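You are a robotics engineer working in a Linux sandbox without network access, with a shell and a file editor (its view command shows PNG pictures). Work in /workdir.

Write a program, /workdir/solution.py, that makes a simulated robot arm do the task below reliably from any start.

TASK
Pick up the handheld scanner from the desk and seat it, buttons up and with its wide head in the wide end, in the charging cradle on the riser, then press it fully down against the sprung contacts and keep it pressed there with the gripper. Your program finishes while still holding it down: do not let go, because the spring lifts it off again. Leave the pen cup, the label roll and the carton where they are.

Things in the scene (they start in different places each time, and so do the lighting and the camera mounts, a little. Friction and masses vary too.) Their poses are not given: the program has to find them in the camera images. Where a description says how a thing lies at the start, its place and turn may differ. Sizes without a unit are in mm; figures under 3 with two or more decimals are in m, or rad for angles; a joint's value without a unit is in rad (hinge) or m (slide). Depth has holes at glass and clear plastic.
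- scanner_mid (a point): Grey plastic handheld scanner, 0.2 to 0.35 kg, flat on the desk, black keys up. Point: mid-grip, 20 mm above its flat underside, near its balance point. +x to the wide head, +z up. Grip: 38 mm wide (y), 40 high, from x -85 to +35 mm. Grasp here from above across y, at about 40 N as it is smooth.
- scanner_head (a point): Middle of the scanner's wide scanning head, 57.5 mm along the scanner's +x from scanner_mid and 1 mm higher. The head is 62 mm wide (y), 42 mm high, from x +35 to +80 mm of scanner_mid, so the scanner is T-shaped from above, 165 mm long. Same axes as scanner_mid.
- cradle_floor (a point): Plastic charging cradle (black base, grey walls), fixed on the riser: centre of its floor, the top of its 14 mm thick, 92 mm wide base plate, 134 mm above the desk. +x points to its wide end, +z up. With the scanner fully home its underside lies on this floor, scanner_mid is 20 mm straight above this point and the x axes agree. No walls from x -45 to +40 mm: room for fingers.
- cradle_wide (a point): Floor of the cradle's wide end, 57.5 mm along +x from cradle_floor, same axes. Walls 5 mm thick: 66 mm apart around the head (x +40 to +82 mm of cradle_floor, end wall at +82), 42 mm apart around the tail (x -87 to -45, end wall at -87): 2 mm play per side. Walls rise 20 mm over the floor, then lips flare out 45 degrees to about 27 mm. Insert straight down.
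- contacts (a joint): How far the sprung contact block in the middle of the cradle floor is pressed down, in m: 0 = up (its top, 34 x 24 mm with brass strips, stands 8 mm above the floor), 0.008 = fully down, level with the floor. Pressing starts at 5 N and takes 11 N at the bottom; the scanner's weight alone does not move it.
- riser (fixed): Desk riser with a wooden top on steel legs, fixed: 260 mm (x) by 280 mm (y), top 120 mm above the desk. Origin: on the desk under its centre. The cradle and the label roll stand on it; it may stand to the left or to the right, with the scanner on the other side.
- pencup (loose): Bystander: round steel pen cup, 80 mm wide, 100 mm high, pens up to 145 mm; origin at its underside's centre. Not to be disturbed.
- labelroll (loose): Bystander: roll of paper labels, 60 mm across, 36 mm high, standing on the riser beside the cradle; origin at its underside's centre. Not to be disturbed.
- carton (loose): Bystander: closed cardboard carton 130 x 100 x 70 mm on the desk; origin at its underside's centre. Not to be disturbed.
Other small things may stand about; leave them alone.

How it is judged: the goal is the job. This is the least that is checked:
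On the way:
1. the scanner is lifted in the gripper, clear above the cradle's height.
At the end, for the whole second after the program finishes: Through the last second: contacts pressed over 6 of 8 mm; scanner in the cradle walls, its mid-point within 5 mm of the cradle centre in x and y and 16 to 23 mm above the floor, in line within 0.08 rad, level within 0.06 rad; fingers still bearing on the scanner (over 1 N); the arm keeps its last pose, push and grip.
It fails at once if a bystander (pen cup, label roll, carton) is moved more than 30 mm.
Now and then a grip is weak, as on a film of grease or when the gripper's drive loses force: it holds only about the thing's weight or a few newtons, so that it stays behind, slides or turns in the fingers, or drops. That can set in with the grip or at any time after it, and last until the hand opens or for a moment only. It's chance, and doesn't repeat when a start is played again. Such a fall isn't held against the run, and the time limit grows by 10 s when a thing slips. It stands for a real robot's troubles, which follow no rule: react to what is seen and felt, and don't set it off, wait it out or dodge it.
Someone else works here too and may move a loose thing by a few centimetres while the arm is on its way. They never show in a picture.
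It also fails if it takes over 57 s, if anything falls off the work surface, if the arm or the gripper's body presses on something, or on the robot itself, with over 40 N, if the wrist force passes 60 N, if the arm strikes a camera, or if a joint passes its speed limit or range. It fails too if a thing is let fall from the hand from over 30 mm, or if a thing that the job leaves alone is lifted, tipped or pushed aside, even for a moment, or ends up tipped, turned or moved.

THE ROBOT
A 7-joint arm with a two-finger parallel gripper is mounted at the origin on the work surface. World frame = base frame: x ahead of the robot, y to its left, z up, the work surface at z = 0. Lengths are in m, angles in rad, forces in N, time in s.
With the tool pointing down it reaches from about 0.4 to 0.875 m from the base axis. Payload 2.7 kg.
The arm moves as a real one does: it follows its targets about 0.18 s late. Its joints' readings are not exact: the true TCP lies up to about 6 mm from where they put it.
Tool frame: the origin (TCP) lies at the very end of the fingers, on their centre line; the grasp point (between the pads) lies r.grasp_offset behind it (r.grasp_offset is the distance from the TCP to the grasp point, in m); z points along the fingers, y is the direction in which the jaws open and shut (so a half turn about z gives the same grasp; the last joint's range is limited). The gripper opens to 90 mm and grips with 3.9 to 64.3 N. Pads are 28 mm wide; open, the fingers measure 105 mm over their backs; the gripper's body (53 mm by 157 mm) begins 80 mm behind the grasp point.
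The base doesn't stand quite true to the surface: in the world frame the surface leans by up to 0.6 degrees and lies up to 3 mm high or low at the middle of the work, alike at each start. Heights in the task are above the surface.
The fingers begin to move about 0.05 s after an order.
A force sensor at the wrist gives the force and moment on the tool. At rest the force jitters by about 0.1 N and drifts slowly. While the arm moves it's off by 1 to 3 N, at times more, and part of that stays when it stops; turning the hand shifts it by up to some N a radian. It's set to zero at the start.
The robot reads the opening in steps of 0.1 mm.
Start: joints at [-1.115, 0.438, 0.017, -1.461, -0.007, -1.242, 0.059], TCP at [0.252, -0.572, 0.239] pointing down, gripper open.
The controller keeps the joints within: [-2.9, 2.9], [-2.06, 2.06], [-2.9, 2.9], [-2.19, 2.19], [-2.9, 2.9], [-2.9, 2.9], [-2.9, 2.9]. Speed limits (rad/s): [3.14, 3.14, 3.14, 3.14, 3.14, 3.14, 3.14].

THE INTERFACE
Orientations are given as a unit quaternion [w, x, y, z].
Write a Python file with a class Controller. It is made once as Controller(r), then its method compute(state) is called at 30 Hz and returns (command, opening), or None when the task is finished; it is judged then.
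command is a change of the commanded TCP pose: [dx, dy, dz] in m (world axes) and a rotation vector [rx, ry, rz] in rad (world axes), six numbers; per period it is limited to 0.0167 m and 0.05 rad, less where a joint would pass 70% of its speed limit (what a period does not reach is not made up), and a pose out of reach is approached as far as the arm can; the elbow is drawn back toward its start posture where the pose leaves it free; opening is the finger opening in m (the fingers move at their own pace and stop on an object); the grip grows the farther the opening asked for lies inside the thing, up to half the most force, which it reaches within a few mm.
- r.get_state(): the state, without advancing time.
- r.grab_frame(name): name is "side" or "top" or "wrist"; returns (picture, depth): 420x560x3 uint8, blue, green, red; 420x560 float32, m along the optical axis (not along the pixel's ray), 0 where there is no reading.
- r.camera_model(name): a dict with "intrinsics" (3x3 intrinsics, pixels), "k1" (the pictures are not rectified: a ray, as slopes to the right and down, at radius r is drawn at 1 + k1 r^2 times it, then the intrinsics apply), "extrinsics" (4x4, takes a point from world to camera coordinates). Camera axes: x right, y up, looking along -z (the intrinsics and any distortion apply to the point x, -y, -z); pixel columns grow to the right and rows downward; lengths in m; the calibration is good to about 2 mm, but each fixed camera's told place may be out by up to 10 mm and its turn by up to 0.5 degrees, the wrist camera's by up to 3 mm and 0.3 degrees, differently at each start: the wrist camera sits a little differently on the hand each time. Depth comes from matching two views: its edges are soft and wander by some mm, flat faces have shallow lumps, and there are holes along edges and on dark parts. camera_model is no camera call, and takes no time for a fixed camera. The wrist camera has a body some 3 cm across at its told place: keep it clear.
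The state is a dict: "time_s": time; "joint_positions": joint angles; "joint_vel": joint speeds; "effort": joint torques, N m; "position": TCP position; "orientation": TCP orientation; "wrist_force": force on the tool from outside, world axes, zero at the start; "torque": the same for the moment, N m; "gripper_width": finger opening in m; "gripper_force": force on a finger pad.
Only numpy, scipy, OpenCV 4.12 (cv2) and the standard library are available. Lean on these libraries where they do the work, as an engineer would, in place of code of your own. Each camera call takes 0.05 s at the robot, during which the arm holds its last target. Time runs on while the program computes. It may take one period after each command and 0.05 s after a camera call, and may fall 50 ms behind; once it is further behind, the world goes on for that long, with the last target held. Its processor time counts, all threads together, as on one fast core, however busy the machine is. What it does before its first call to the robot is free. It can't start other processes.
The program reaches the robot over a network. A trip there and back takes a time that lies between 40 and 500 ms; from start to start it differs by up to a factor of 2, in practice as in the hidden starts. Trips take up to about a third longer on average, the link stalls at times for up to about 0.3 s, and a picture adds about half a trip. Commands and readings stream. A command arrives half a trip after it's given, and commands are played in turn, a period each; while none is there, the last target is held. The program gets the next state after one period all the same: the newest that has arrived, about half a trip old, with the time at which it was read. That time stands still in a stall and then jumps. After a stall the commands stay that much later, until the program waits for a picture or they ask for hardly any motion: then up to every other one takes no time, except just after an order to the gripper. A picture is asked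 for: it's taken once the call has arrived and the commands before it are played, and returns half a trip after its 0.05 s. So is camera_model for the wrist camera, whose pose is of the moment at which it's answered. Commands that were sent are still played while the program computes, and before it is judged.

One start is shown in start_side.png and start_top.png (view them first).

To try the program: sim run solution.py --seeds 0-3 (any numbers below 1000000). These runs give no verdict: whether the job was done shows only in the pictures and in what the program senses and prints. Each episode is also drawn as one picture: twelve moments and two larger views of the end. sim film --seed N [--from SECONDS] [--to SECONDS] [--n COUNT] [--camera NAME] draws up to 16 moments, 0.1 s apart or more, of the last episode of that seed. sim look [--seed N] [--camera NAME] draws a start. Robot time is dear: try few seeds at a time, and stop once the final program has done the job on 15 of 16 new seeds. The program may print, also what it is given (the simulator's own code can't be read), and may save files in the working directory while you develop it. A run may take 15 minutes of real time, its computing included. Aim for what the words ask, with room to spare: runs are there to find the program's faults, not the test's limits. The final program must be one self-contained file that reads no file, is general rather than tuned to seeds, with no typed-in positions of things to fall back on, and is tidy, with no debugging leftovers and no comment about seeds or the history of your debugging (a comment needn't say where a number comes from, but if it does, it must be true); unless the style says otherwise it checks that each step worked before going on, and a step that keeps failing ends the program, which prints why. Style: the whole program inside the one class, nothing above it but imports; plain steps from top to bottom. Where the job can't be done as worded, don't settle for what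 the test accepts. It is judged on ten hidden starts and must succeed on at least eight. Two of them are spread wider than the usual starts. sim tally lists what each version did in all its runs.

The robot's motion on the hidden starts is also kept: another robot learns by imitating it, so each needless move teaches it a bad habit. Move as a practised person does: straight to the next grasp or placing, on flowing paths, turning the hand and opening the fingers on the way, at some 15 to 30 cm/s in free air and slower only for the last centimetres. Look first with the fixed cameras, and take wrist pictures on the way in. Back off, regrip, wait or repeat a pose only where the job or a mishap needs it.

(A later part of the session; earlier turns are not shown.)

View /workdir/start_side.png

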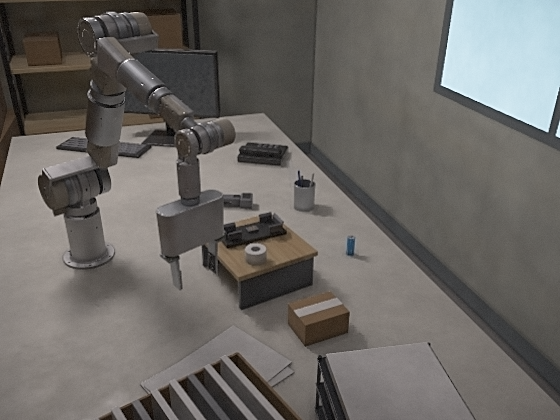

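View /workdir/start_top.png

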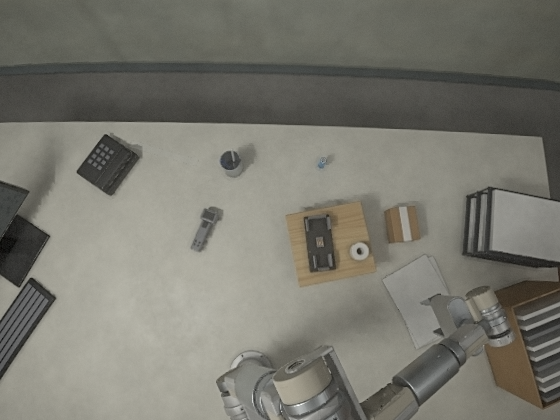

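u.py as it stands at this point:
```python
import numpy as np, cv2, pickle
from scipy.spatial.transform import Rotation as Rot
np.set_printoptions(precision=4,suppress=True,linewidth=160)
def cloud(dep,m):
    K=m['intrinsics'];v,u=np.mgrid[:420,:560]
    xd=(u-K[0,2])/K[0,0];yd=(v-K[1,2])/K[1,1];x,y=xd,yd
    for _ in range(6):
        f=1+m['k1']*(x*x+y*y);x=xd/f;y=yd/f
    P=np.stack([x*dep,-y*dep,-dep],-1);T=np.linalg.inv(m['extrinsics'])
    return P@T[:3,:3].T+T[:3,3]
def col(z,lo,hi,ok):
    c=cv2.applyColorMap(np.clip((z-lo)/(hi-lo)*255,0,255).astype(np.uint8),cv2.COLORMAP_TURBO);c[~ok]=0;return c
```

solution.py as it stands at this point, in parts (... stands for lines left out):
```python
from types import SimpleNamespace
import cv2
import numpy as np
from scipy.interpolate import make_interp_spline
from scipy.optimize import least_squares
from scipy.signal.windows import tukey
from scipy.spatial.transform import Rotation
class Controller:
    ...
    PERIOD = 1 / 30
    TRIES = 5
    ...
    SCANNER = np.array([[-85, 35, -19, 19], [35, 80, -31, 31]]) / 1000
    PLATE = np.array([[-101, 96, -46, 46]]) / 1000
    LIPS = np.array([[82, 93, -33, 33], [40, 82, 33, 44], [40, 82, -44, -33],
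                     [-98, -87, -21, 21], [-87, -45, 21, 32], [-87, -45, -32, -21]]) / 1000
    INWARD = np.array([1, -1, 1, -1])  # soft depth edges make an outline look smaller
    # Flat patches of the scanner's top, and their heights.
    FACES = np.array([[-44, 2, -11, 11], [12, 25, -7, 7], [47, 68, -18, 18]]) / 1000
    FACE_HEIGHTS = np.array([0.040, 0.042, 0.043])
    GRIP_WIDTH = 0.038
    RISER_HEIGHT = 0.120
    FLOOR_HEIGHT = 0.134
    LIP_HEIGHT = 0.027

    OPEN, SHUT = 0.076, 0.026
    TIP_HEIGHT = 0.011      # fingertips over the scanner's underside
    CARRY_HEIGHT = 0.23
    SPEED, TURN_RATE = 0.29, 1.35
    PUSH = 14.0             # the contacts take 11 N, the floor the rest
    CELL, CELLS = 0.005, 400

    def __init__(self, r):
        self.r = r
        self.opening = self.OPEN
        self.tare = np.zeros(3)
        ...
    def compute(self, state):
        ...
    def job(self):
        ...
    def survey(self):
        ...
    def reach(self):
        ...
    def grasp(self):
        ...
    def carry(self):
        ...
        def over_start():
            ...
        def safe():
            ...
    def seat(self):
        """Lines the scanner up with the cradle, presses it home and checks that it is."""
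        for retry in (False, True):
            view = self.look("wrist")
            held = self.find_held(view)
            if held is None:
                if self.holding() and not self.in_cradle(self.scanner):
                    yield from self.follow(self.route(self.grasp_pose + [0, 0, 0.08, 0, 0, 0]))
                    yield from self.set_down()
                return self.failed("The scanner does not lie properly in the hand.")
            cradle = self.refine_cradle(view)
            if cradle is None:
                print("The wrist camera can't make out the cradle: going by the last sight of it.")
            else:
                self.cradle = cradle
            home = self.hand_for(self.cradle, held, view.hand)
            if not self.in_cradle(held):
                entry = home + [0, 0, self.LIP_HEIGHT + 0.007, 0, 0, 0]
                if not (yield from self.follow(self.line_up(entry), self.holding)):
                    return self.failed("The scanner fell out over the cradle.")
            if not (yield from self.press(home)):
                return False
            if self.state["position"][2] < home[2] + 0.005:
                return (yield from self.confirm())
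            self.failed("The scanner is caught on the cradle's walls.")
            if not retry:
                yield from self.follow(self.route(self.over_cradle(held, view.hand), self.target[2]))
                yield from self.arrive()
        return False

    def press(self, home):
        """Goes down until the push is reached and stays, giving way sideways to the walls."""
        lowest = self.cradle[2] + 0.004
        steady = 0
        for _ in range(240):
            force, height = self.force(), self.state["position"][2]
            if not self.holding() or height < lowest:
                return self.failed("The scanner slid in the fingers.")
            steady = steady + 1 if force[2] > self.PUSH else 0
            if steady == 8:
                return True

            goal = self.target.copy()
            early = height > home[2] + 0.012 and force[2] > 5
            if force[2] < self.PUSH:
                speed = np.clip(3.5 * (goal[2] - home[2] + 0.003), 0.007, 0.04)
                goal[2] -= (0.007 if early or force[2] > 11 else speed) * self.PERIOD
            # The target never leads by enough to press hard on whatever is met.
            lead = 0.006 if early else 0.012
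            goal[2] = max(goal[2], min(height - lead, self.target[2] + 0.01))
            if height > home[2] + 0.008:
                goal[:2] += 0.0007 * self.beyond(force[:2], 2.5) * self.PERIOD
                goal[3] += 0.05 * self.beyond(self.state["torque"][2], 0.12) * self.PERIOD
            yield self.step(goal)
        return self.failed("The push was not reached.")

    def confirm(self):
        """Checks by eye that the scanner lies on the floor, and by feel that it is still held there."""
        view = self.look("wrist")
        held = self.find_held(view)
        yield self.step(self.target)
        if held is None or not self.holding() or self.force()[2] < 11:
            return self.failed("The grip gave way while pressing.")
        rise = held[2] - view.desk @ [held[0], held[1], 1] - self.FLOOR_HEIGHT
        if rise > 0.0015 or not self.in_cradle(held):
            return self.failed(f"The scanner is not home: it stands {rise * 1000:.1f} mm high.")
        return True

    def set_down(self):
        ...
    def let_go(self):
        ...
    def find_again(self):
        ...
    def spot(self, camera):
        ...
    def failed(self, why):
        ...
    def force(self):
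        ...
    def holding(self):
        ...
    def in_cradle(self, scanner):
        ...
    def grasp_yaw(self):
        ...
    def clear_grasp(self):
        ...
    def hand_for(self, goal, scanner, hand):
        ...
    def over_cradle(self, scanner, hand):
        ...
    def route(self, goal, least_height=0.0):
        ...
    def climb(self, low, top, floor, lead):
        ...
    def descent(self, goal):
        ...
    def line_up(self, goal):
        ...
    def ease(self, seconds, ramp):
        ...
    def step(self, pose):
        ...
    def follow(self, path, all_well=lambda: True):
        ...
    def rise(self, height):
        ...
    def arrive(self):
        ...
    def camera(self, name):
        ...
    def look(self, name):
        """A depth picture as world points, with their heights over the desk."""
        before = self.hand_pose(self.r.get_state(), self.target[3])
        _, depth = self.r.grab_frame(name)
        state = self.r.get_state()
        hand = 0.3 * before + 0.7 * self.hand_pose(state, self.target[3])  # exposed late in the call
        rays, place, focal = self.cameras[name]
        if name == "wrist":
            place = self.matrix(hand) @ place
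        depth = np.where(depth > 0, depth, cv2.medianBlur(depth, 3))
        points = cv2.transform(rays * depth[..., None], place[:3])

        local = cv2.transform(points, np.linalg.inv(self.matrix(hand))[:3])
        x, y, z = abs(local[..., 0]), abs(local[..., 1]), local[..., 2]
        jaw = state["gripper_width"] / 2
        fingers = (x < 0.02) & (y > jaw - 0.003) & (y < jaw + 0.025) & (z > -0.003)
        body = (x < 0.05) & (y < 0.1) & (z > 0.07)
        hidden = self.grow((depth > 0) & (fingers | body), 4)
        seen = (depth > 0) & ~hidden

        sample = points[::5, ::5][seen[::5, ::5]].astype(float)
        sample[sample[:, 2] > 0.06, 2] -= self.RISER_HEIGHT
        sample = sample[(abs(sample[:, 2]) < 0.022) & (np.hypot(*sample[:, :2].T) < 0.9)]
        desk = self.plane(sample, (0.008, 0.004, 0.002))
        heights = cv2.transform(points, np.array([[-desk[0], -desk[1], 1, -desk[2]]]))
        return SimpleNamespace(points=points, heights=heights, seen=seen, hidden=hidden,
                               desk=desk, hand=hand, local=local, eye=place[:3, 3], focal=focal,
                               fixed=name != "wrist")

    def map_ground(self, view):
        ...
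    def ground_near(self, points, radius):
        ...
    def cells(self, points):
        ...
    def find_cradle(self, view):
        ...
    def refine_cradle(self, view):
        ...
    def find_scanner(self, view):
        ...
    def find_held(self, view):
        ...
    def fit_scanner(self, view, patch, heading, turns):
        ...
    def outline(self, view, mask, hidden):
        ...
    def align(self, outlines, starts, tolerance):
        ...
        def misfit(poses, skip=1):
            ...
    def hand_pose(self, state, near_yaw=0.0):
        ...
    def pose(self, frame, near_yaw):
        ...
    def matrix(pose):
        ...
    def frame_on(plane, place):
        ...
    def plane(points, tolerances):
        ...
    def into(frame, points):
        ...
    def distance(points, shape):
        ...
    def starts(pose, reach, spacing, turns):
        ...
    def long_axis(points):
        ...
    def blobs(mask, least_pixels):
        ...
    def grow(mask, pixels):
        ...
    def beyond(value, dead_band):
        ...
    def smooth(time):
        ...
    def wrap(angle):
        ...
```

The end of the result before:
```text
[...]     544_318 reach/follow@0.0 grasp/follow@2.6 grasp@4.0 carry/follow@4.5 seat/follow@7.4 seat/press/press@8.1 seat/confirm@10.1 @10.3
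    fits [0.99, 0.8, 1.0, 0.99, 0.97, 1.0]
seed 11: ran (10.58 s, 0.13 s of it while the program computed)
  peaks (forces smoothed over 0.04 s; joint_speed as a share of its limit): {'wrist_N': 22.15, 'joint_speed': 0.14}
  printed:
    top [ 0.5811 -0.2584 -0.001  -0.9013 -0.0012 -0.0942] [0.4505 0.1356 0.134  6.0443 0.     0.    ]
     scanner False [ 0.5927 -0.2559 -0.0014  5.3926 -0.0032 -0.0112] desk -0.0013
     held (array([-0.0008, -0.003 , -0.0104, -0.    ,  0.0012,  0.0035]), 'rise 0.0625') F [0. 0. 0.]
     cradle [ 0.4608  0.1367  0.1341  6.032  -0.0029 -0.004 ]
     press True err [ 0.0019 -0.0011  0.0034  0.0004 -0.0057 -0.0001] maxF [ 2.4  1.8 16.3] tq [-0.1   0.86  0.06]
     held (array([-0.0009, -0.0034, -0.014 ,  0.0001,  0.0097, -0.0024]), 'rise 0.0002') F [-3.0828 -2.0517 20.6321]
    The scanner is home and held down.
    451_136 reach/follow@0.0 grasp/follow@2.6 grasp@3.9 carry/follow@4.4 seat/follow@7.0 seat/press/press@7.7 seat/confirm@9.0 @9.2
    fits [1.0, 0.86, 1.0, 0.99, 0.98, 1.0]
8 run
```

```bash
cd /workdir; python3 -c "
from u import *
for k in ('485_-234','460_-261','534_361'):
  log=pickle.load(open(f'd/r_{k}.pkl','rb'))[0];print(k)
  for l in [l for l in log if 'press' in l['tag'] or 'conf' in l['tag']][-38:]:print('%.3f %.4f %.4f'%(l['time_s'],l['target'][2],l['position'][2]),(l['wrist_force']-l['tare']).round(1))
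import glob
for f in glob.glob('d/r_*.pkl'):
  log,pics,_=pickle.load(open(f,'rb'))
  print(f,[('%.3f %.3f'%(b['time_s']-a['time_s'],a['position'][2]-b['position'][2])) for n,_,a,b in pics if n=='wrist'])
log,pics,_=pickle.load(open('d/r_450_176.pkl','rb'))
for l in log:
  if 2.2<l['time_s']<3.3:print(l['tag'],'%.3f'%l['time_s'],l['target'][:3],l['position'])
print(pics[1][2]['time_s'],pics[1][3]['time_s'],pics[1][2]['position'],pics[1][3]['position'])
"
```

```text
485_-234
9.958 0.1619 0.1739 [ 1.2  0.5 -0.4]
9.992 0.1609 0.1729 [ 1.   0.7 -0.5]
10.025 0.1601 0.1721 [ 0.9  0.7 -0.9]
10.058 0.1592 0.1712 [0.5 0.9 0.4]
10.092 0.1582 0.1702 [ 0.   0.5 -0.1]
10.125 0.1570 0.1690 [0.4 0.7 0.2]
10.158 0.1557 0.1677 [0.5 0.5 0.2]
10.192 0.1545 0.1664 [ 0.9  0.5 -0.3]
10.225 0.1534 0.1651 [ 0.8  1.1 -0.5]
10.258 0.1525 0.1638 [ 1.   0.7 -0.2]
10.292 0.1517 0.1625 [ 1.3  0.4 -0.3]
10.325 0.1509 0.1613 [ 1.5  0.4 -0.5]
10.358 0.1503 0.1600 [ 1.2  0.7 -0.5]
10.392 0.1497 0.1587 [ 1.6  0.6 -0.5]
10.425 0.1492 0.1574 [ 1.2  0.3 -0.4]
10.458 0.1488 0.1562 [0.5 1.2 3.1]
10.492 0.1484 0.1554 [-0.2  1.6  5.2]
10.525 0.1480 0.1547 [-0.4  1.6  5.9]
10.558 0.1477 0.1540 [-0.7  2.5  6.3]
10.592 0.1475 0.1533 [-0.7  1.9  7. ]
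10.625 0.1472 0.1526 [-0.7  2.1  6.9]
10.658 0.1470 0.1520 [-0.6  2.   7.3]
10.692 0.1468 0.1514 [-1.2  1.9  7.8]
10.725 0.1465 0.1509 [-0.6  2.   8.4]
10.758 0.1463 0.1504 [-1.1  2.1  9.1]
10.792 0.1461 0.1501 [-1.2  2.2  9.2]
10.825 0.1458 0.1497 [-0.9  2.5  9.5]
10.858 0.1456 0.1494 [-0.8  2.3 10.4]
10.892 0.1454 0.1490 [-0.8  2.4 10.2]
10.925 0.1451 0.1487 [-0.9  2.5 10.4]
10.958 0.1451 0.1484 [-2.1  3.4 14.2]
10.992 0.1451 0.1484 [-3.9  5.3 21.9]
11.025 0.1451 0.1483 [-5.1  6.2 26.8]
11.058 0.1451 0.1483 [-6.8  7.5 32.1]
11.092 0.1451 0.1483 [-7.8  8.6 37.5]
11.125 0.1451 0.1483 [-9.   9.3 42.6]
11.158 0.1451 0.1483 [-10.3  10.3  46.7]
11.192 0.1451 0.1483 [-9.3  9.  43.1]
460_-261
9.825 0.1617 0.1733 [-0.5 -0.3  0.1]
9.858 0.1603 0.1720 [0.1 0.7 0. ]
9.892 0.1590 0.1707 [ 0.2  0.  -0.1]
9.925 0.1577 0.1695 [-0.  -0.6  0.1]
9.958 0.1563 0.1683 [-0.1 -0.4  0.5]
9.992 0.1551 0.1671 [0.3 0.3 0.1]
10.025 0.1539 0.1659 [-0.3  0.8  0. ]
10.058 0.1526 0.1646 [-0.3  0.2 -0.2]
10.092 0.1514 0.1632 [-0.2 -0.  -0.2]
10.125 0.1504 0.1619 [ 0.   0.5 -0.2]
10.158 0.1495 0.1605 [-0.4 -0.3  0. ]
10.192 0.1487 0.1592 [-0.6 -0.  -0.4]
10.225 0.1480 0.1578 [-0.3  0.9 -0.5]
10.258 0.1473 0.1565 [-0.3  0.6 -0.3]
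10.292 0.1468 0.1553 [-0.5  0.6  0.1]
10.325 0.1463 0.1542 [-0.6  0.6  4.8]
10.358 0.1459 0.1533 [-1.4  0.9  5.3]
10.392 0.1455 0.1525 [-1.9  0.8  7. ]
10.425 0.1451 0.1518 [-1.6  1.4  7.3]
10.458 0.1448 0.1510 [-1.3  1.6  7.7]
10.492 0.1446 0.1503 [-1.7  1.6  8.2]
10.525 0.1443 0.1496 [-2.   1.3  8.9]
10.558 0.1441 0.1490 [-2.   1.8  9.6]
10.592 0.1439 0.1485 [-1.9  1.9  9.7]
10.625 0.1436 0.1481 [-2.3  1.8 10.1]
10.658 0.1434 0.1477 [-2.3  2.2 10.2]
10.692 0.1432 0.1474 [-2.6  2.2 10.4]
10.725 0.1429 0.1471 [-2.7  2.2 10.7]
10.758 0.1427 0.1468 [-2.6  1.9 10.7]
10.792 0.1425 0.1466 [-2.2  2.2 13.4]
10.825 0.1425 0.1466 [-2.9  2.8 16.3]
10.858 0.1425 0.1466 [-4.1  3.5 19.2]
10.892 0.1425 0.1466 [-4.9  4.2 22. ]
10.925 0.1425 0.1465 [-5.7  5.  24.9]
10.958 0.1425 0.1465 [-6.7  5.6 27.8]
10.992 0.1425 0.1465 [-5.8  5.5 29.3]
11.025 0.1425 0.1465 [-7.2  6.2 31.4]
11.058 0.1425 0.1465 [-6.6  5.9 32.1]
534_361
9.808 0.1455 0.1545 [-0.2 -0.1 -0.4]
9.833 0.1450 0.1537 [-0.3  0.2 -0.7]
9.875 0.1446 0.1523 [-1.1 -0.  -0.3]
9.908 0.1443 0.1512 [-1.3  0.2 -0.3]
9.942 0.1439 0.1503 [-1.1  0.   3.9]
9.975 0.1437 0.1498 [-1.9 -0.2  5.1]
10.008 0.1434 0.1493 [-2.3 -0.5  5.5]
10.042 0.1432 0.1489 [-3.  -0.5  5. ]
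10.075 0.1430 0.1484 [-2.8 -0.5  5.8]
10.108 0.1427 0.1479 [-2.7 -0.3  5.9]
10.142 0.1425 0.1474 [-2.5 -0.3  6.6]
10.175 0.1423 0.1469 [-2.8 -0.6  7.2]
10.208 0.1420 0.1465 [-2.4  0.1  7.4]
10.242 0.1418 0.1461 [-2.6  0.1  7.4]
10.275 0.1416 0.1457 [-2.9 -0.4  7.6]
10.308 0.1413 0.1454 [-2.8 -0.6  7.9]
10.342 0.1411 0.1452 [-3.  -0.6  8. ]
10.375 0.1409 0.1450 [-3.1 -0.5  8.1]
10.408 0.1406 0.1447 [-3.4 -0.5  8.3]
10.442 0.1404 0.1445 [-3.3 -0.6  8.7]
10.475 0.1402 0.1443 [-3.4 -0.8  8.8]
10.508 0.1399 0.1441 [-3.6 -0.7  8.8]
10.542 0.1397 0.1439 [-3.5 -0.7  9.3]
10.575 0.1395 0.1437 [-3.4 -0.8  9.3]
10.608 0.1392 0.1435 [-3.5 -0.7  9.5]
10.642 0.1390 0.1433 [-3.6 -0.9  9.7]
10.675 0.1388 0.1431 [-3.6 -0.8  9.9]
10.708 0.1385 0.1429 [-3.5 -0.8  9.9]
10.742 0.1383 0.1427 [-3.7 -1.1  9.9]
10.775 0.1381 0.1426 [-3.6 -1.  11.6]
10.808 0.1381 0.1425 [-3.8 -0.7 14.4]
10.842 0.1381 0.1425 [-3.9 -0.8 15.3]
10.875 0.1381 0.1425 [-4.2 -0.8 16. ]
10.908 0.1381 0.1425 [-4.4 -0.7 17.4]
10.942 0.1381 0.1425 [-4.6 -0.7 18.6]
10.975 0.1381 0.1425 [-4.7 -0.7 19.7]
11.008 0.1381 0.1425 [-4.9 -0.7 20.5]
11.042 0.1381 0.1425 [-5.  -0.7 21.1]
d/r_524_-84.pkl ['0.167 0.024', '0.250 0.004', '0.167 0.000']
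d/r_451_136.pkl ['0.158 0.013', '0.158 0.001', '0.150 0.000']
d/r_482_194.pkl ['0.142 0.013', '0.133 0.002', '0.142 0.000']
d/r_450_176.pkl ['0.400 0.031', '0.183 0.003', '0.208 0.000']
d/r_485_-234.pkl ['0.175 0.011', '0.158 0.003', '0.158 -0.000']
d/r_394_-133.pkl ['0.167 0.009', '0.158 0.002', '0.158 -0.022', '0.158 -0.000', '0.183 0.000', '0.183 -0.000']
d/r_495_287.pkl ['0.192 0.013', '0.183 0.004', '0.242 0.000']
d/r_573_210.pkl ['0.208 0.024', '0.217 0.004', '0.225 -0.000']
d/r_534_361.pkl ['0.217 0.023', '0.408 0.006', '0.217 -0.000']
d/r_460_-261.pkl ['0.158 0.009', '0.158 0.002', '0.167 0.000']
d/r_544_318.pkl ['0.183 0.018', '0.175 0.002', '0.175 0.000']
d/r_398_-179.pkl ['0.275 0.021', '0.158 0.002', '0.158 0.000']
reach/follow 2.467 [ 0.5943 -0.2381  0.1023] [ 0.5737 -0.2546  0.1487]
reach/follow 2.500 [ 0.5943 -0.2381  0.0999] [ 0.5752 -0.2537  0.1475]
reach/follow 2.533 [ 0.5943 -0.2381  0.0981] [ 0.5764 -0.2534  0.1466]
reach/follow 2.567 [ 0.5943 -0.2381  0.0969] [ 0.5774 -0.2532  0.1458]
reach/follow 2.600 [ 0.5943 -0.2381  0.0961] [ 0.5789 -0.2527  0.1446]
reach/follow 2.633 [ 0.5943 -0.2381  0.0958] [ 0.5809 -0.2516  0.1427]
reach/arrive 2.667 [ 0.5943 -0.2381  0.0958] [ 0.5833 -0.2499  0.1401]
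reach/arrive 2.700 [ 0.5943 -0.2381  0.0958] [ 0.5858 -0.2477  0.1368]
reach/arrive 2.733 [ 0.5943 -0.2381  0.0958] [ 0.5883 -0.2451  0.133 ]
grasp/follow 2.767 [ 0.5945 -0.2378  0.0951] [ 0.5908 -0.2423  0.1291]
grasp/follow 3.200 [ 0.5951 -0.2368  0.0939] [ 0.5952 -0.2396  0.098 ]
grasp/follow 3.233 [ 0.596  -0.2353  0.0922] [ 0.5951 -0.2395  0.0977]
grasp/follow 3.267 [ 0.5971 -0.2335  0.0902] [ 0.5951 -0.2394  0.0976]
2.7667 3.1667 [ 0.5908 -0.2423  0.1291] [ 0.5953 -0.2396  0.0983]
```

```bash
cd /workdir; cat > ed.py <<'E'
s=open('solution.py').read()
def rep(a,b,n=1):
    global s
    assert s.count(a)==n,(a,s.count(a));s=s.replace(a,b)
def between(a,b,new):
    global s
    i=s.index(a);j=s.index(b,i);s=s[:i]+new+s[j:]
def done(): open('solution.py','w').write(s)
E
python3 - <<'E'
from ed import *
between("    def press(self","    def confirm",'''    def press(self, home, top_speed):
        """Goes down until the push is reached and stays, giving way sideways to the walls."""
        bottom = home[2]
        touched = self.state["position"][2] < bottom + 0.012
        sent = [self.target[2]] * self.LAG
        steady = 0
        for _ in range(300):
            force, height = self.force(), self.state["position"][2]
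            if (not self.holding() or height < self.cradle[2] + 0.004
                    or (height < bottom - 0.001 and force[2] < 5)):
                return self.failed("The scanner slid in the fingers.")
            steady = steady + 1 if force[2] > self.PUSH else 0
            if steady == 6:
                return True
            on_walls = height > home[2] + 0.012
            if not (touched or on_walls) and force[2] > 3:
                touched = True
                bottom += np.clip(height - self.STROKE - bottom, -0.002, 0.002)

            # The floor is hard, so it is met at a creep, counting the moves still under way.
            to_go = height - (sent[-self.LAG] - sent[-1]) - bottom
            speed = np.clip(4.5 * to_go, 0.002 if to_go > -0.002 else 0.003, top_speed)
            goal = self.target.copy()
            if force[2] < self.PUSH:
                goal[2] -= speed * self.PERIOD
            lead = 0.005 if on_walls and force[2] > 5 else 0.013
            goal[2] = max(goal[2], min(height - lead, self.target[2] + 0.01))
            if height > home[2] + 0.008:
                goal[:2] += 0.0007 * self.beyond(force[:2], 2.5) * self.PERIOD
                goal[3] += 0.05 * self.beyond(self.state["torque"][2], 0.12) * self.PERIOD
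            sent.append(goal[2])
            yield self.step(goal)
        return self.failed("The push was not reached.")

''')
rep("self.press(home)):","self.press(home, 0.008 if cradle is None else 0.04)):")
rep("    TRIES = 5\n","    LAG = 9                 # periods from a command until its move shows in the state\n    TRIES = 5\n")
rep("    LIP_HEIGHT = 0.027\n","    LIP_HEIGHT = 0.027\n    STROKE = 0.0076         # what is left of the contacts' travel once they are felt\n")
rep("PUSH = 14.0","PUSH = 13.5")
rep("0.076, 0.026","0.084, 0.026")
between("        before = self.hand_pose(self.r.get_state(), self.target[3])","        rays, place, focal =",'''        for _ in range(2):
            earlier = self.r.get_state()
            _, depth = self.r.grab_frame(name)
            state = self.r.get_state()
            before, after = (self.hand_pose(s, self.target[3]) for s in (earlier, state))
            # If the link stalled while the hand moved, there is no telling where it was.
            if state["time_s"] - earlier["time_s"] < 0.27 or np.linalg.norm((after - before)[:3]) < 0.005:
                break
        hand = 0.25 * before + 0.75 * after
''')
done()
E
sed -i 's/def press(s,home)/def press(s,home,v)/; s/Base.press(s,home)/Base.press(s,home,v)/' wrap.txt
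python3 -c "
from u import *
for k,t,S in (('450_176',2.2,(.594,-.238)),('485_-234',3.6,(.612,.19)),('573_210',1.8,(.463,-.284)),('524_-84',2.8,(.548,.146))):
  log=pickle.load(open(f'd/r_{k}.pkl','rb'))[0];l=min(log,key=lambda l:abs(l['time_s']-t));d=l['position']-[*S,.02];print(d,np.linalg.norm(d))
"
cat solution.py wrap.txt > dbg.py; sim run dbg.py --seeds 9,12-18 | grep -v drawn
```

```text
[-0.056  -0.0547  0.1573] 0.1757455388799358
[-0.0533 -0.1085  0.1409] 0.18566263986495118
[-0.0456 -0.0648  0.1765] 0.19341499329285178
[-0.0731 -0.175   0.2204] 0.2907733392616856
seed 9: ran (34.39 s, 0.12 s of it while the program computed)
  peaks (forces smoothed over 0.04 s; joint_speed as a share of its limit): {'wrist_N': 38.32, 'joint_speed': 0.31}; upsets: ['scanner was moved 22 mm at 3.5 s']
  printed:
    top [ 0.6112  0.1894 -0.0007  2.5239 -0.0016  0.1226] [ 0.4834 -0.2342  0.134   0.0633  0.      0.    ]
     scanner False [0.5824 0.1777 0.0003 2.4878 0.0079 0.0013] desk 0.0006
     held (array([-0.0017, -0.0025, -0.0111,  3.1416, -0.0037, -0.001 ]), 'rise 0.0616') F [0. 0. 0.]
     cradle [ 0.4788 -0.2329  0.1367  0.074   0.0053 -0.0085]
    12.3 s: The scanner slid in the fingers.
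     press False err [ 0.0008 -0.0005 -0.0072  0.0006 -0.0066 -0.0013] maxF [ 1.5  2.3 11.5] tq [ 0.3   0.02 -0.04]
     scanner False [ 0.4297 -0.2365  0.1447 -3.0695  0.0221  0.0078] desk 0.0034
     scanner False [ 0.4283 -0.2379  0.1451 -3.0718  0.0215  0.0062] desk 0.0040
    17.2 s: The fingers have no firm grip on the scanner.
     scanner False [ 0.4286 -0.2374  0.1458 -3.0621  0.0658  0.0049] desk 0.0043
    19.7 s: The fingers have no firm grip on the scanner.
     scanner False [ 0.4301 -0.2371  0.1449 -3.0703  0.0417  0.0063] desk 0.0037
    22.2 s: The fingers have no firm grip on the scanner.
     scanner False None desk 0.0037
     scanner True None desk 0.0008
     scanner False None desk 0.0025
     scanner True [ 0.4844 -0.2352  0.1418  0.0778 -0.0042 -0.0277] desk -0.0013
     scanner False [ 0.4828 -0.2378  0.1452  0.076  -0.009  -0.007 ] desk 0.0035
     held (array([-0.0024, -0.0027, -0.0118,  0.    ,  0.0045,  0.0046]), 'rise 0.0074') F [0.1223 2.251  2.2743]
     cradle [ 0.4779 -0.2389  0.1372  0.0708 -0.0046 -0.0059]
     press True err [ 0.0031 -0.0015 -0.0001  0.005  -0.0031  0.0041] maxF [ 5.9 10.1 19.2] tq [ 2.26  1.45 -0.3 ]
     held (array([-0.0024, -0.0031, -0.0117,  0.    ,  0.0054,  0.0013]), 'rise -0.0002') F [-6.4893 10.708  21.4749]
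    The scanner is home and held down.
    483_-234 reach/follow@0.0 grasp/follow@4.1 grasp@5.4 carry/follow@5.9 seat/follow@8.7 seat/press/press@9.4 let_go@12.3 reach/rise/follow@12.8 reach/follow@13.6 grasp/follow@14.5 grasp@15.7 let_go@17.2 grasp/follow@17.6 grasp@18.2 let_go@19.7 grasp/follow@20.1 grasp@20.7 let_go@22.2 find_again/rise/follow@22.6 find_again/follow@23.3 reach/follow@26.6 grasp/follow@29.2 grasp@30.4 seat/press/press@30.9 seat/confirm@32.8 @33.0
    fits [0.94, 0.94, 1.0, 1.0, 0.98, 1.0, 1.0, 1.0, 1.0, 0.15, 0.95, 0.52, 0.05, 1.0, 0.99, 0.99, 0.99]
seed 12: ran (12.1 s, 0.12 s of it while the program computed)
  peaks (forces smoothed over 0.04 s; joint_speed as a share of its limit): {'wrist_N': 32.3, 'joint_speed': 0.2}
  printed:
    top [ 0.4891  0.1728 -0.0016  1.116  -0.0092  0.0778] [ 0.5775 -0.1474  0.134   6.0111  0.      0.    ]
     scanner False [ 0.4932  0.1691 -0.0004  1.1221 -0.0004  0.0047] desk -0.0002
     held (array([ 0.0023, -0.0017, -0.008 ,  0.    , -0.0033, -0.0049]), 'rise 0.0616') F [0. 0. 0.]
     cradle [ 0.5798 -0.1507  0.1384  6.0171 -0.0037 -0.    ]
     press True err [ 0.0007 -0.0007 -0.0008  0.0002 -0.002  -0.0008] maxF [ 5.8  3.5 21.8] tq [ 0.51  1.38 -0.05]
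     held (array([ 0.0025, -0.002 , -0.0079,  0.    , -0.0026, -0.0045]), 'rise -0.0003') F [-6.0596  3.6677 23.3775]
    The scanner is home and held down.
    578_-147 reach/follow@0.0 grasp/follow@3.8 grasp@5.0 carry/follow@5.5 seat/follow@7.8 seat/press/press@8.5 seat/confirm@10.6 @10.7
    fits [1.0, 0.93, 1.0, 0.98, 0.97, 0.99]
seed 13: ran (13.67 s, 0.12 s of it while the program computed)
  peaks (forces smoothed over 0.04 s; joint_speed as a share of its limit): {'wrist_N': 14.93, 'joint_speed': 0.47}; upsets: ['scanner was moved 32 mm at 3.3 s']
  printed:
    top [ 0.6958  0.1434  0.0008 -2.7395  0.0244  0.1346] [ 0.536  -0.0778  0.134   6.0544  0.      0.    ]
     scanner False [ 0.6685  0.1163 -0.0032 -2.722  -0.0095  0.003 ] desk -0.0032
     held (array([-0.0006, -0.0036, -0.0078, -0.    ,  0.0056, -0.0033]), 'rise 0.0596') F [0. 0. 0.]
     cradle [ 0.531  -0.0858  0.1381  6.0609 -0.0078 -0.0054]
     press True err [ 0.0004 -0.0007 -0.0009  0.0003 -0.0041 -0.0006] maxF [ 2.3  0.8 16.1] tq [ 0.1   0.41 -0.03]
     held (array([-0.0006, -0.0036, -0.0078,  0.    ,  0.008 ,  0.0006]), 'rise -0.0003') F [-0.4954  0.5122 16.545 ]
    The scanner is home and held down.
    536_-78 reach/follow@0.0 grasp/follow@4.0 grasp@5.3 carry/follow@5.8 seat/follow@9.1 seat/press/press@9.8 seat/confirm@12.1 @12.3
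    fits [0.71, 0.99, 0.91, 0.99, 0.98, 0.98, 0.99]
seed 14: ran (12.58 s, 0.12 s of it while the program computed)
  peaks (forces smoothed over 0.04 s; joint_speed as a share of its limit): {'wrist_N': 33.09, 'joint_speed': 0.3}
  printed:
    top [ 0.4809  0.1003 -0.003   2.8827 -0.0173  0.0098] [ 0.4652 -0.2269  0.134   0.2308  0.      0.    ]
     scanner False [ 0.486   0.0934  0.0005  2.8651  0.0025 -0.0001] desk 0.0007
     held (array([ 0.0013, -0.0013, -0.0103, -3.1416,  0.0025, -0.0068]), 'rise 0.0605') F [0. 0. 0.]
     cradle [ 0.4732 -0.2311  0.1377  0.2467  0.0037 -0.0109]
     press True err [ 0.0008 -0.0012 -0.0007  0.0003 -0.0032  0.0005] maxF [ 4.1  6.5 29. ] tq [ 0.88  0.82 -0.04]
     held (array([ 0.0011, -0.0015, -0.0102,  3.1416, -0.0019, -0.0028]), 'rise -0.0005') F [-4.5578  6.9737 32.5986]
    The scanner is home and held down.
    465_-227 reach/follow@0.0 grasp/follow@3.6 grasp@4.9 carry/follow@5.4 seat/follow@8.4 seat/press/press@9.1 seat/confirm@10.9 @11.2
    fits [0.98, 0.91, 1.0, 1.0, 0.97, 1.0]
seed 15: ran (11.26 s, 0.05 s of it while the program computed)
  peaks (forces smoothed over 0.04 s; joint_speed as a share of its limit): {'wrist_N': 15.48, 'joint_speed': 0.27}
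  printed:
    top [ 0.4834 -0.1723 -0.0007 -1.6708 -0.0175 -0.2571] [0.6221 0.1727 0.134  6.0719 0.     0.    ]
     scanner False [ 0.4916 -0.179   0.0017  4.5984 -0.0026  0.0017] desk 0.0015
     held (array([-0.0009,  0.002 , -0.0106,  0.    ,  0.0008,  0.0062]), 'rise 0.0593') F [0. 0. 0.]
     cradle [ 0.6241  0.1712  0.1356  6.0231 -0.001   0.0015]
     press True err [ 0.0005  0.      0.0001  0.0003 -0.0052  0.0019] maxF [ 2.5  2.4 15.8] tq [ 0.78 -0.09 -0.13]
     held (array([-0.0006,  0.0012, -0.0106,  0.    ,  0.0052,  0.005 ]), 'rise 0.0001') F [ 2.8239  1.4366 16.3851]
    The scanner is home and held down.
    622_173 reach/follow@0.0 grasp/follow@2.6 grasp@3.9 carry/follow@4.4 seat/follow@7.0 seat/press/press@7.7 seat/confirm@9.7 @9.9
    fits [0.13, 0.97, 0.89, 1.0, 0.98, 1.0, 0.99]
seed 16: ran (13.76 s, 0.12 s of it while the program computed)
  peaks (forces smoothed over 0.04 s; joint_speed as a share of its limit): {'wrist_N': 16.85, 'joint_speed': 0.49}; upsets: ['scanner was moved 20 mm at 3.6 s']
  printed:
    top [ 0.58    0.2161 -0.0012 -2.1059 -0.0485  0.1023] [ 0.6078 -0.1981  0.134   6.1299  0.      0.    ]
     scanner False [ 0.6066  0.2282 -0.0005  4.1896 -0.001   0.005 ] desk -0.0006
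     held (array([-0.0011, -0.0013, -0.0108, -0.    ,  0.0027, -0.0024]), 'rise 0.0615') F [0. 0. 0.]
     cradle [ 0.6143 -0.1917  0.1355  6.1166 -0.0012 -0.007 ]
     press True err [ 0.0009  0.0008  0.001   0.0046 -0.0051 -0.0003] maxF [ 2.2  6.5 15.7] tq [ 1.36 -0.01  0.06]
     held (array([-0.0009, -0.0012, -0.0108,  0.    ,  0.0042, -0.0028]), 'rise 0.0001') F [ 0.7338  5.824  16.2987]
    The scanner is home and held down.
    608_-198 reach/follow@0.0 grasp/follow@4.4 grasp@5.7 carry/follow@6.2 seat/follow@8.9 seat/press/press@9.7 seat/confirm@12.1 @12.3
    fits [0.89, 0.3, 0.92, 1.0, 0.98, 0.97, 1.0]
seed 17: ran (11.81 s, 0.12 s of it while the program computed)
  peaks (forces smoothed over 0.04 s; joint_speed as a share of its limit): {'wrist_N': 19.15, 'joint_speed': 0.49}
  printed:
    top [ 0.5801 -0.2351 -0.0013 -3.0373  0.0072 -0.0534] [0.5615 0.1589 0.134  6.1292 0.     0.    ]
     scanner False [ 0.5942 -0.2442  0.0003 -3.0225 -0.0056  0.0022] desk 0.0004
     held (array([-0.0012, -0.0016, -0.0089,  0.    ,  0.0051,  0.0038]), 'rise 0.0642') F [0. 0. 0.]
     cradle [ 0.5735  0.1506  0.1358  6.1221 -0.001  -0.0021]
     press True err [ 0.0004 -0.0005  0.0006  0.0007 -0.0059  0.0008] maxF [ 2.8  2.1 17. ] tq [ 0.39 -0.42 -0.06]
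     held (array([-0.0013, -0.0009, -0.0088,  0.    ,  0.007 ,  0.0054]), 'rise -0.0001') F [ 2.9505 -0.0821 16.0497]
    The scanner is home and held down.
    562_159 reach/follow@0.0 grasp/follow@2.7 grasp@4.0 carry/follow@4.5 seat/follow@7.6 seat/press/press@8.4 seat/confirm@10.2 @10.4
    fits [0.93, 0.9, 1.0, 0.98, 0.96, 0.99]
seed 18: ran (45.37 s, 0.14 s of it while the program computed)
  peaks (forces smoothed over 0.04 s; joint_speed as a share of its limit): {'wrist_N': 16.76, 'joint_speed': 0.61}; upsets: ['scanner was moved 35 mm at 3.8 s']
  printed:
    top [ 0.5414  0.2359 -0.0019  2.6639  0.0544 -0.0052] [ 0.5372 -0.1364  0.134   6.0986  0.      0.    ]
     scanner False [ 0.5829  0.2552  0.003  -0.5807 -0.0009 -0.0014] desk 0.0032
     held (array([-0.0012, -0.0013, -0.0125, -3.1416, -0.0032,  0.    ]), 'rise 0.0572') F [0. 0. 0.]
     cradle [ 0.541  -0.1352  0.1381  6.1187 -0.0014 -0.0049]
    30.5 s: The scanner slid in the fingers.
     press False err [ 0.0015 -0.0005 -0.0085 -0.002   0.0021  0.0009] maxF [3.7 6.8 9.3] tq [-0.59  0.12  0.07]
     scanner False [ 0.493  -0.1259  0.1448  2.9761  0.0261  0.0116] desk 0.0041
     scanner False [ 0.4929 -0.1273  0.1457  2.9669  0.0249  0.011 ] desk 0.0050
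    35.5 s: The fingers have no firm grip on the scanner.
     scanner False [ 0.5415 -0.1347  0.1464  6.1091 -0.0014 -0.0104] desk 0.0050
     scanner False [ 0.5389 -0.1381  0.1466  6.1117 -0.0058 -0.0086] desk 0.0053
     held (array([-0.001 , -0.0016, -0.0128,  0.    ,  0.0021,  0.0078]), 'rise 0.0075') F [ 0.023  -0.7436  1.2852]
     cradle [ 0.5347 -0.1397  0.1385  6.113  -0.0039 -0.0027]
     press True err [ 0.0033  0.0012 -0.0005 -0.003  -0.0023  0.0014] maxF [ 3.7  1.1 15.1] tq [ 0.3   0.81 -0.01]
     held (array([-0.001 , -0.002 , -0.0128,  0.    ,  0.0035,  0.0066]), 'rise -0.0004') F [-3.7059  1.1215 15.4358]
    The scanner is home and held down.
    537_-136 reach/follow@0.0 reach/arrive@4.1 grasp/follow@4.3 grasp@6.3 carry/follow@6.9 seat/follow@9.3 seat/press/press@25.2 let_go@30.5 reach/rise/follow@31.0 reach/follow@31.8 grasp/follow@32.7 grasp@34.0 let_go@35.5 reach/rise/follow@35.9 reach/follow@36.6 grasp/follow@39.7 grasp@41.0 seat/press/press@41.5 seat/confirm@43.8 @44.0
    fits [0.04, 0.72, 0.26, 0.91, 1.0, 1.0, 0.97, 1.0, 1.0, 1.0, 1.0, 0.99, 0.97, 1.0]
8 run
```

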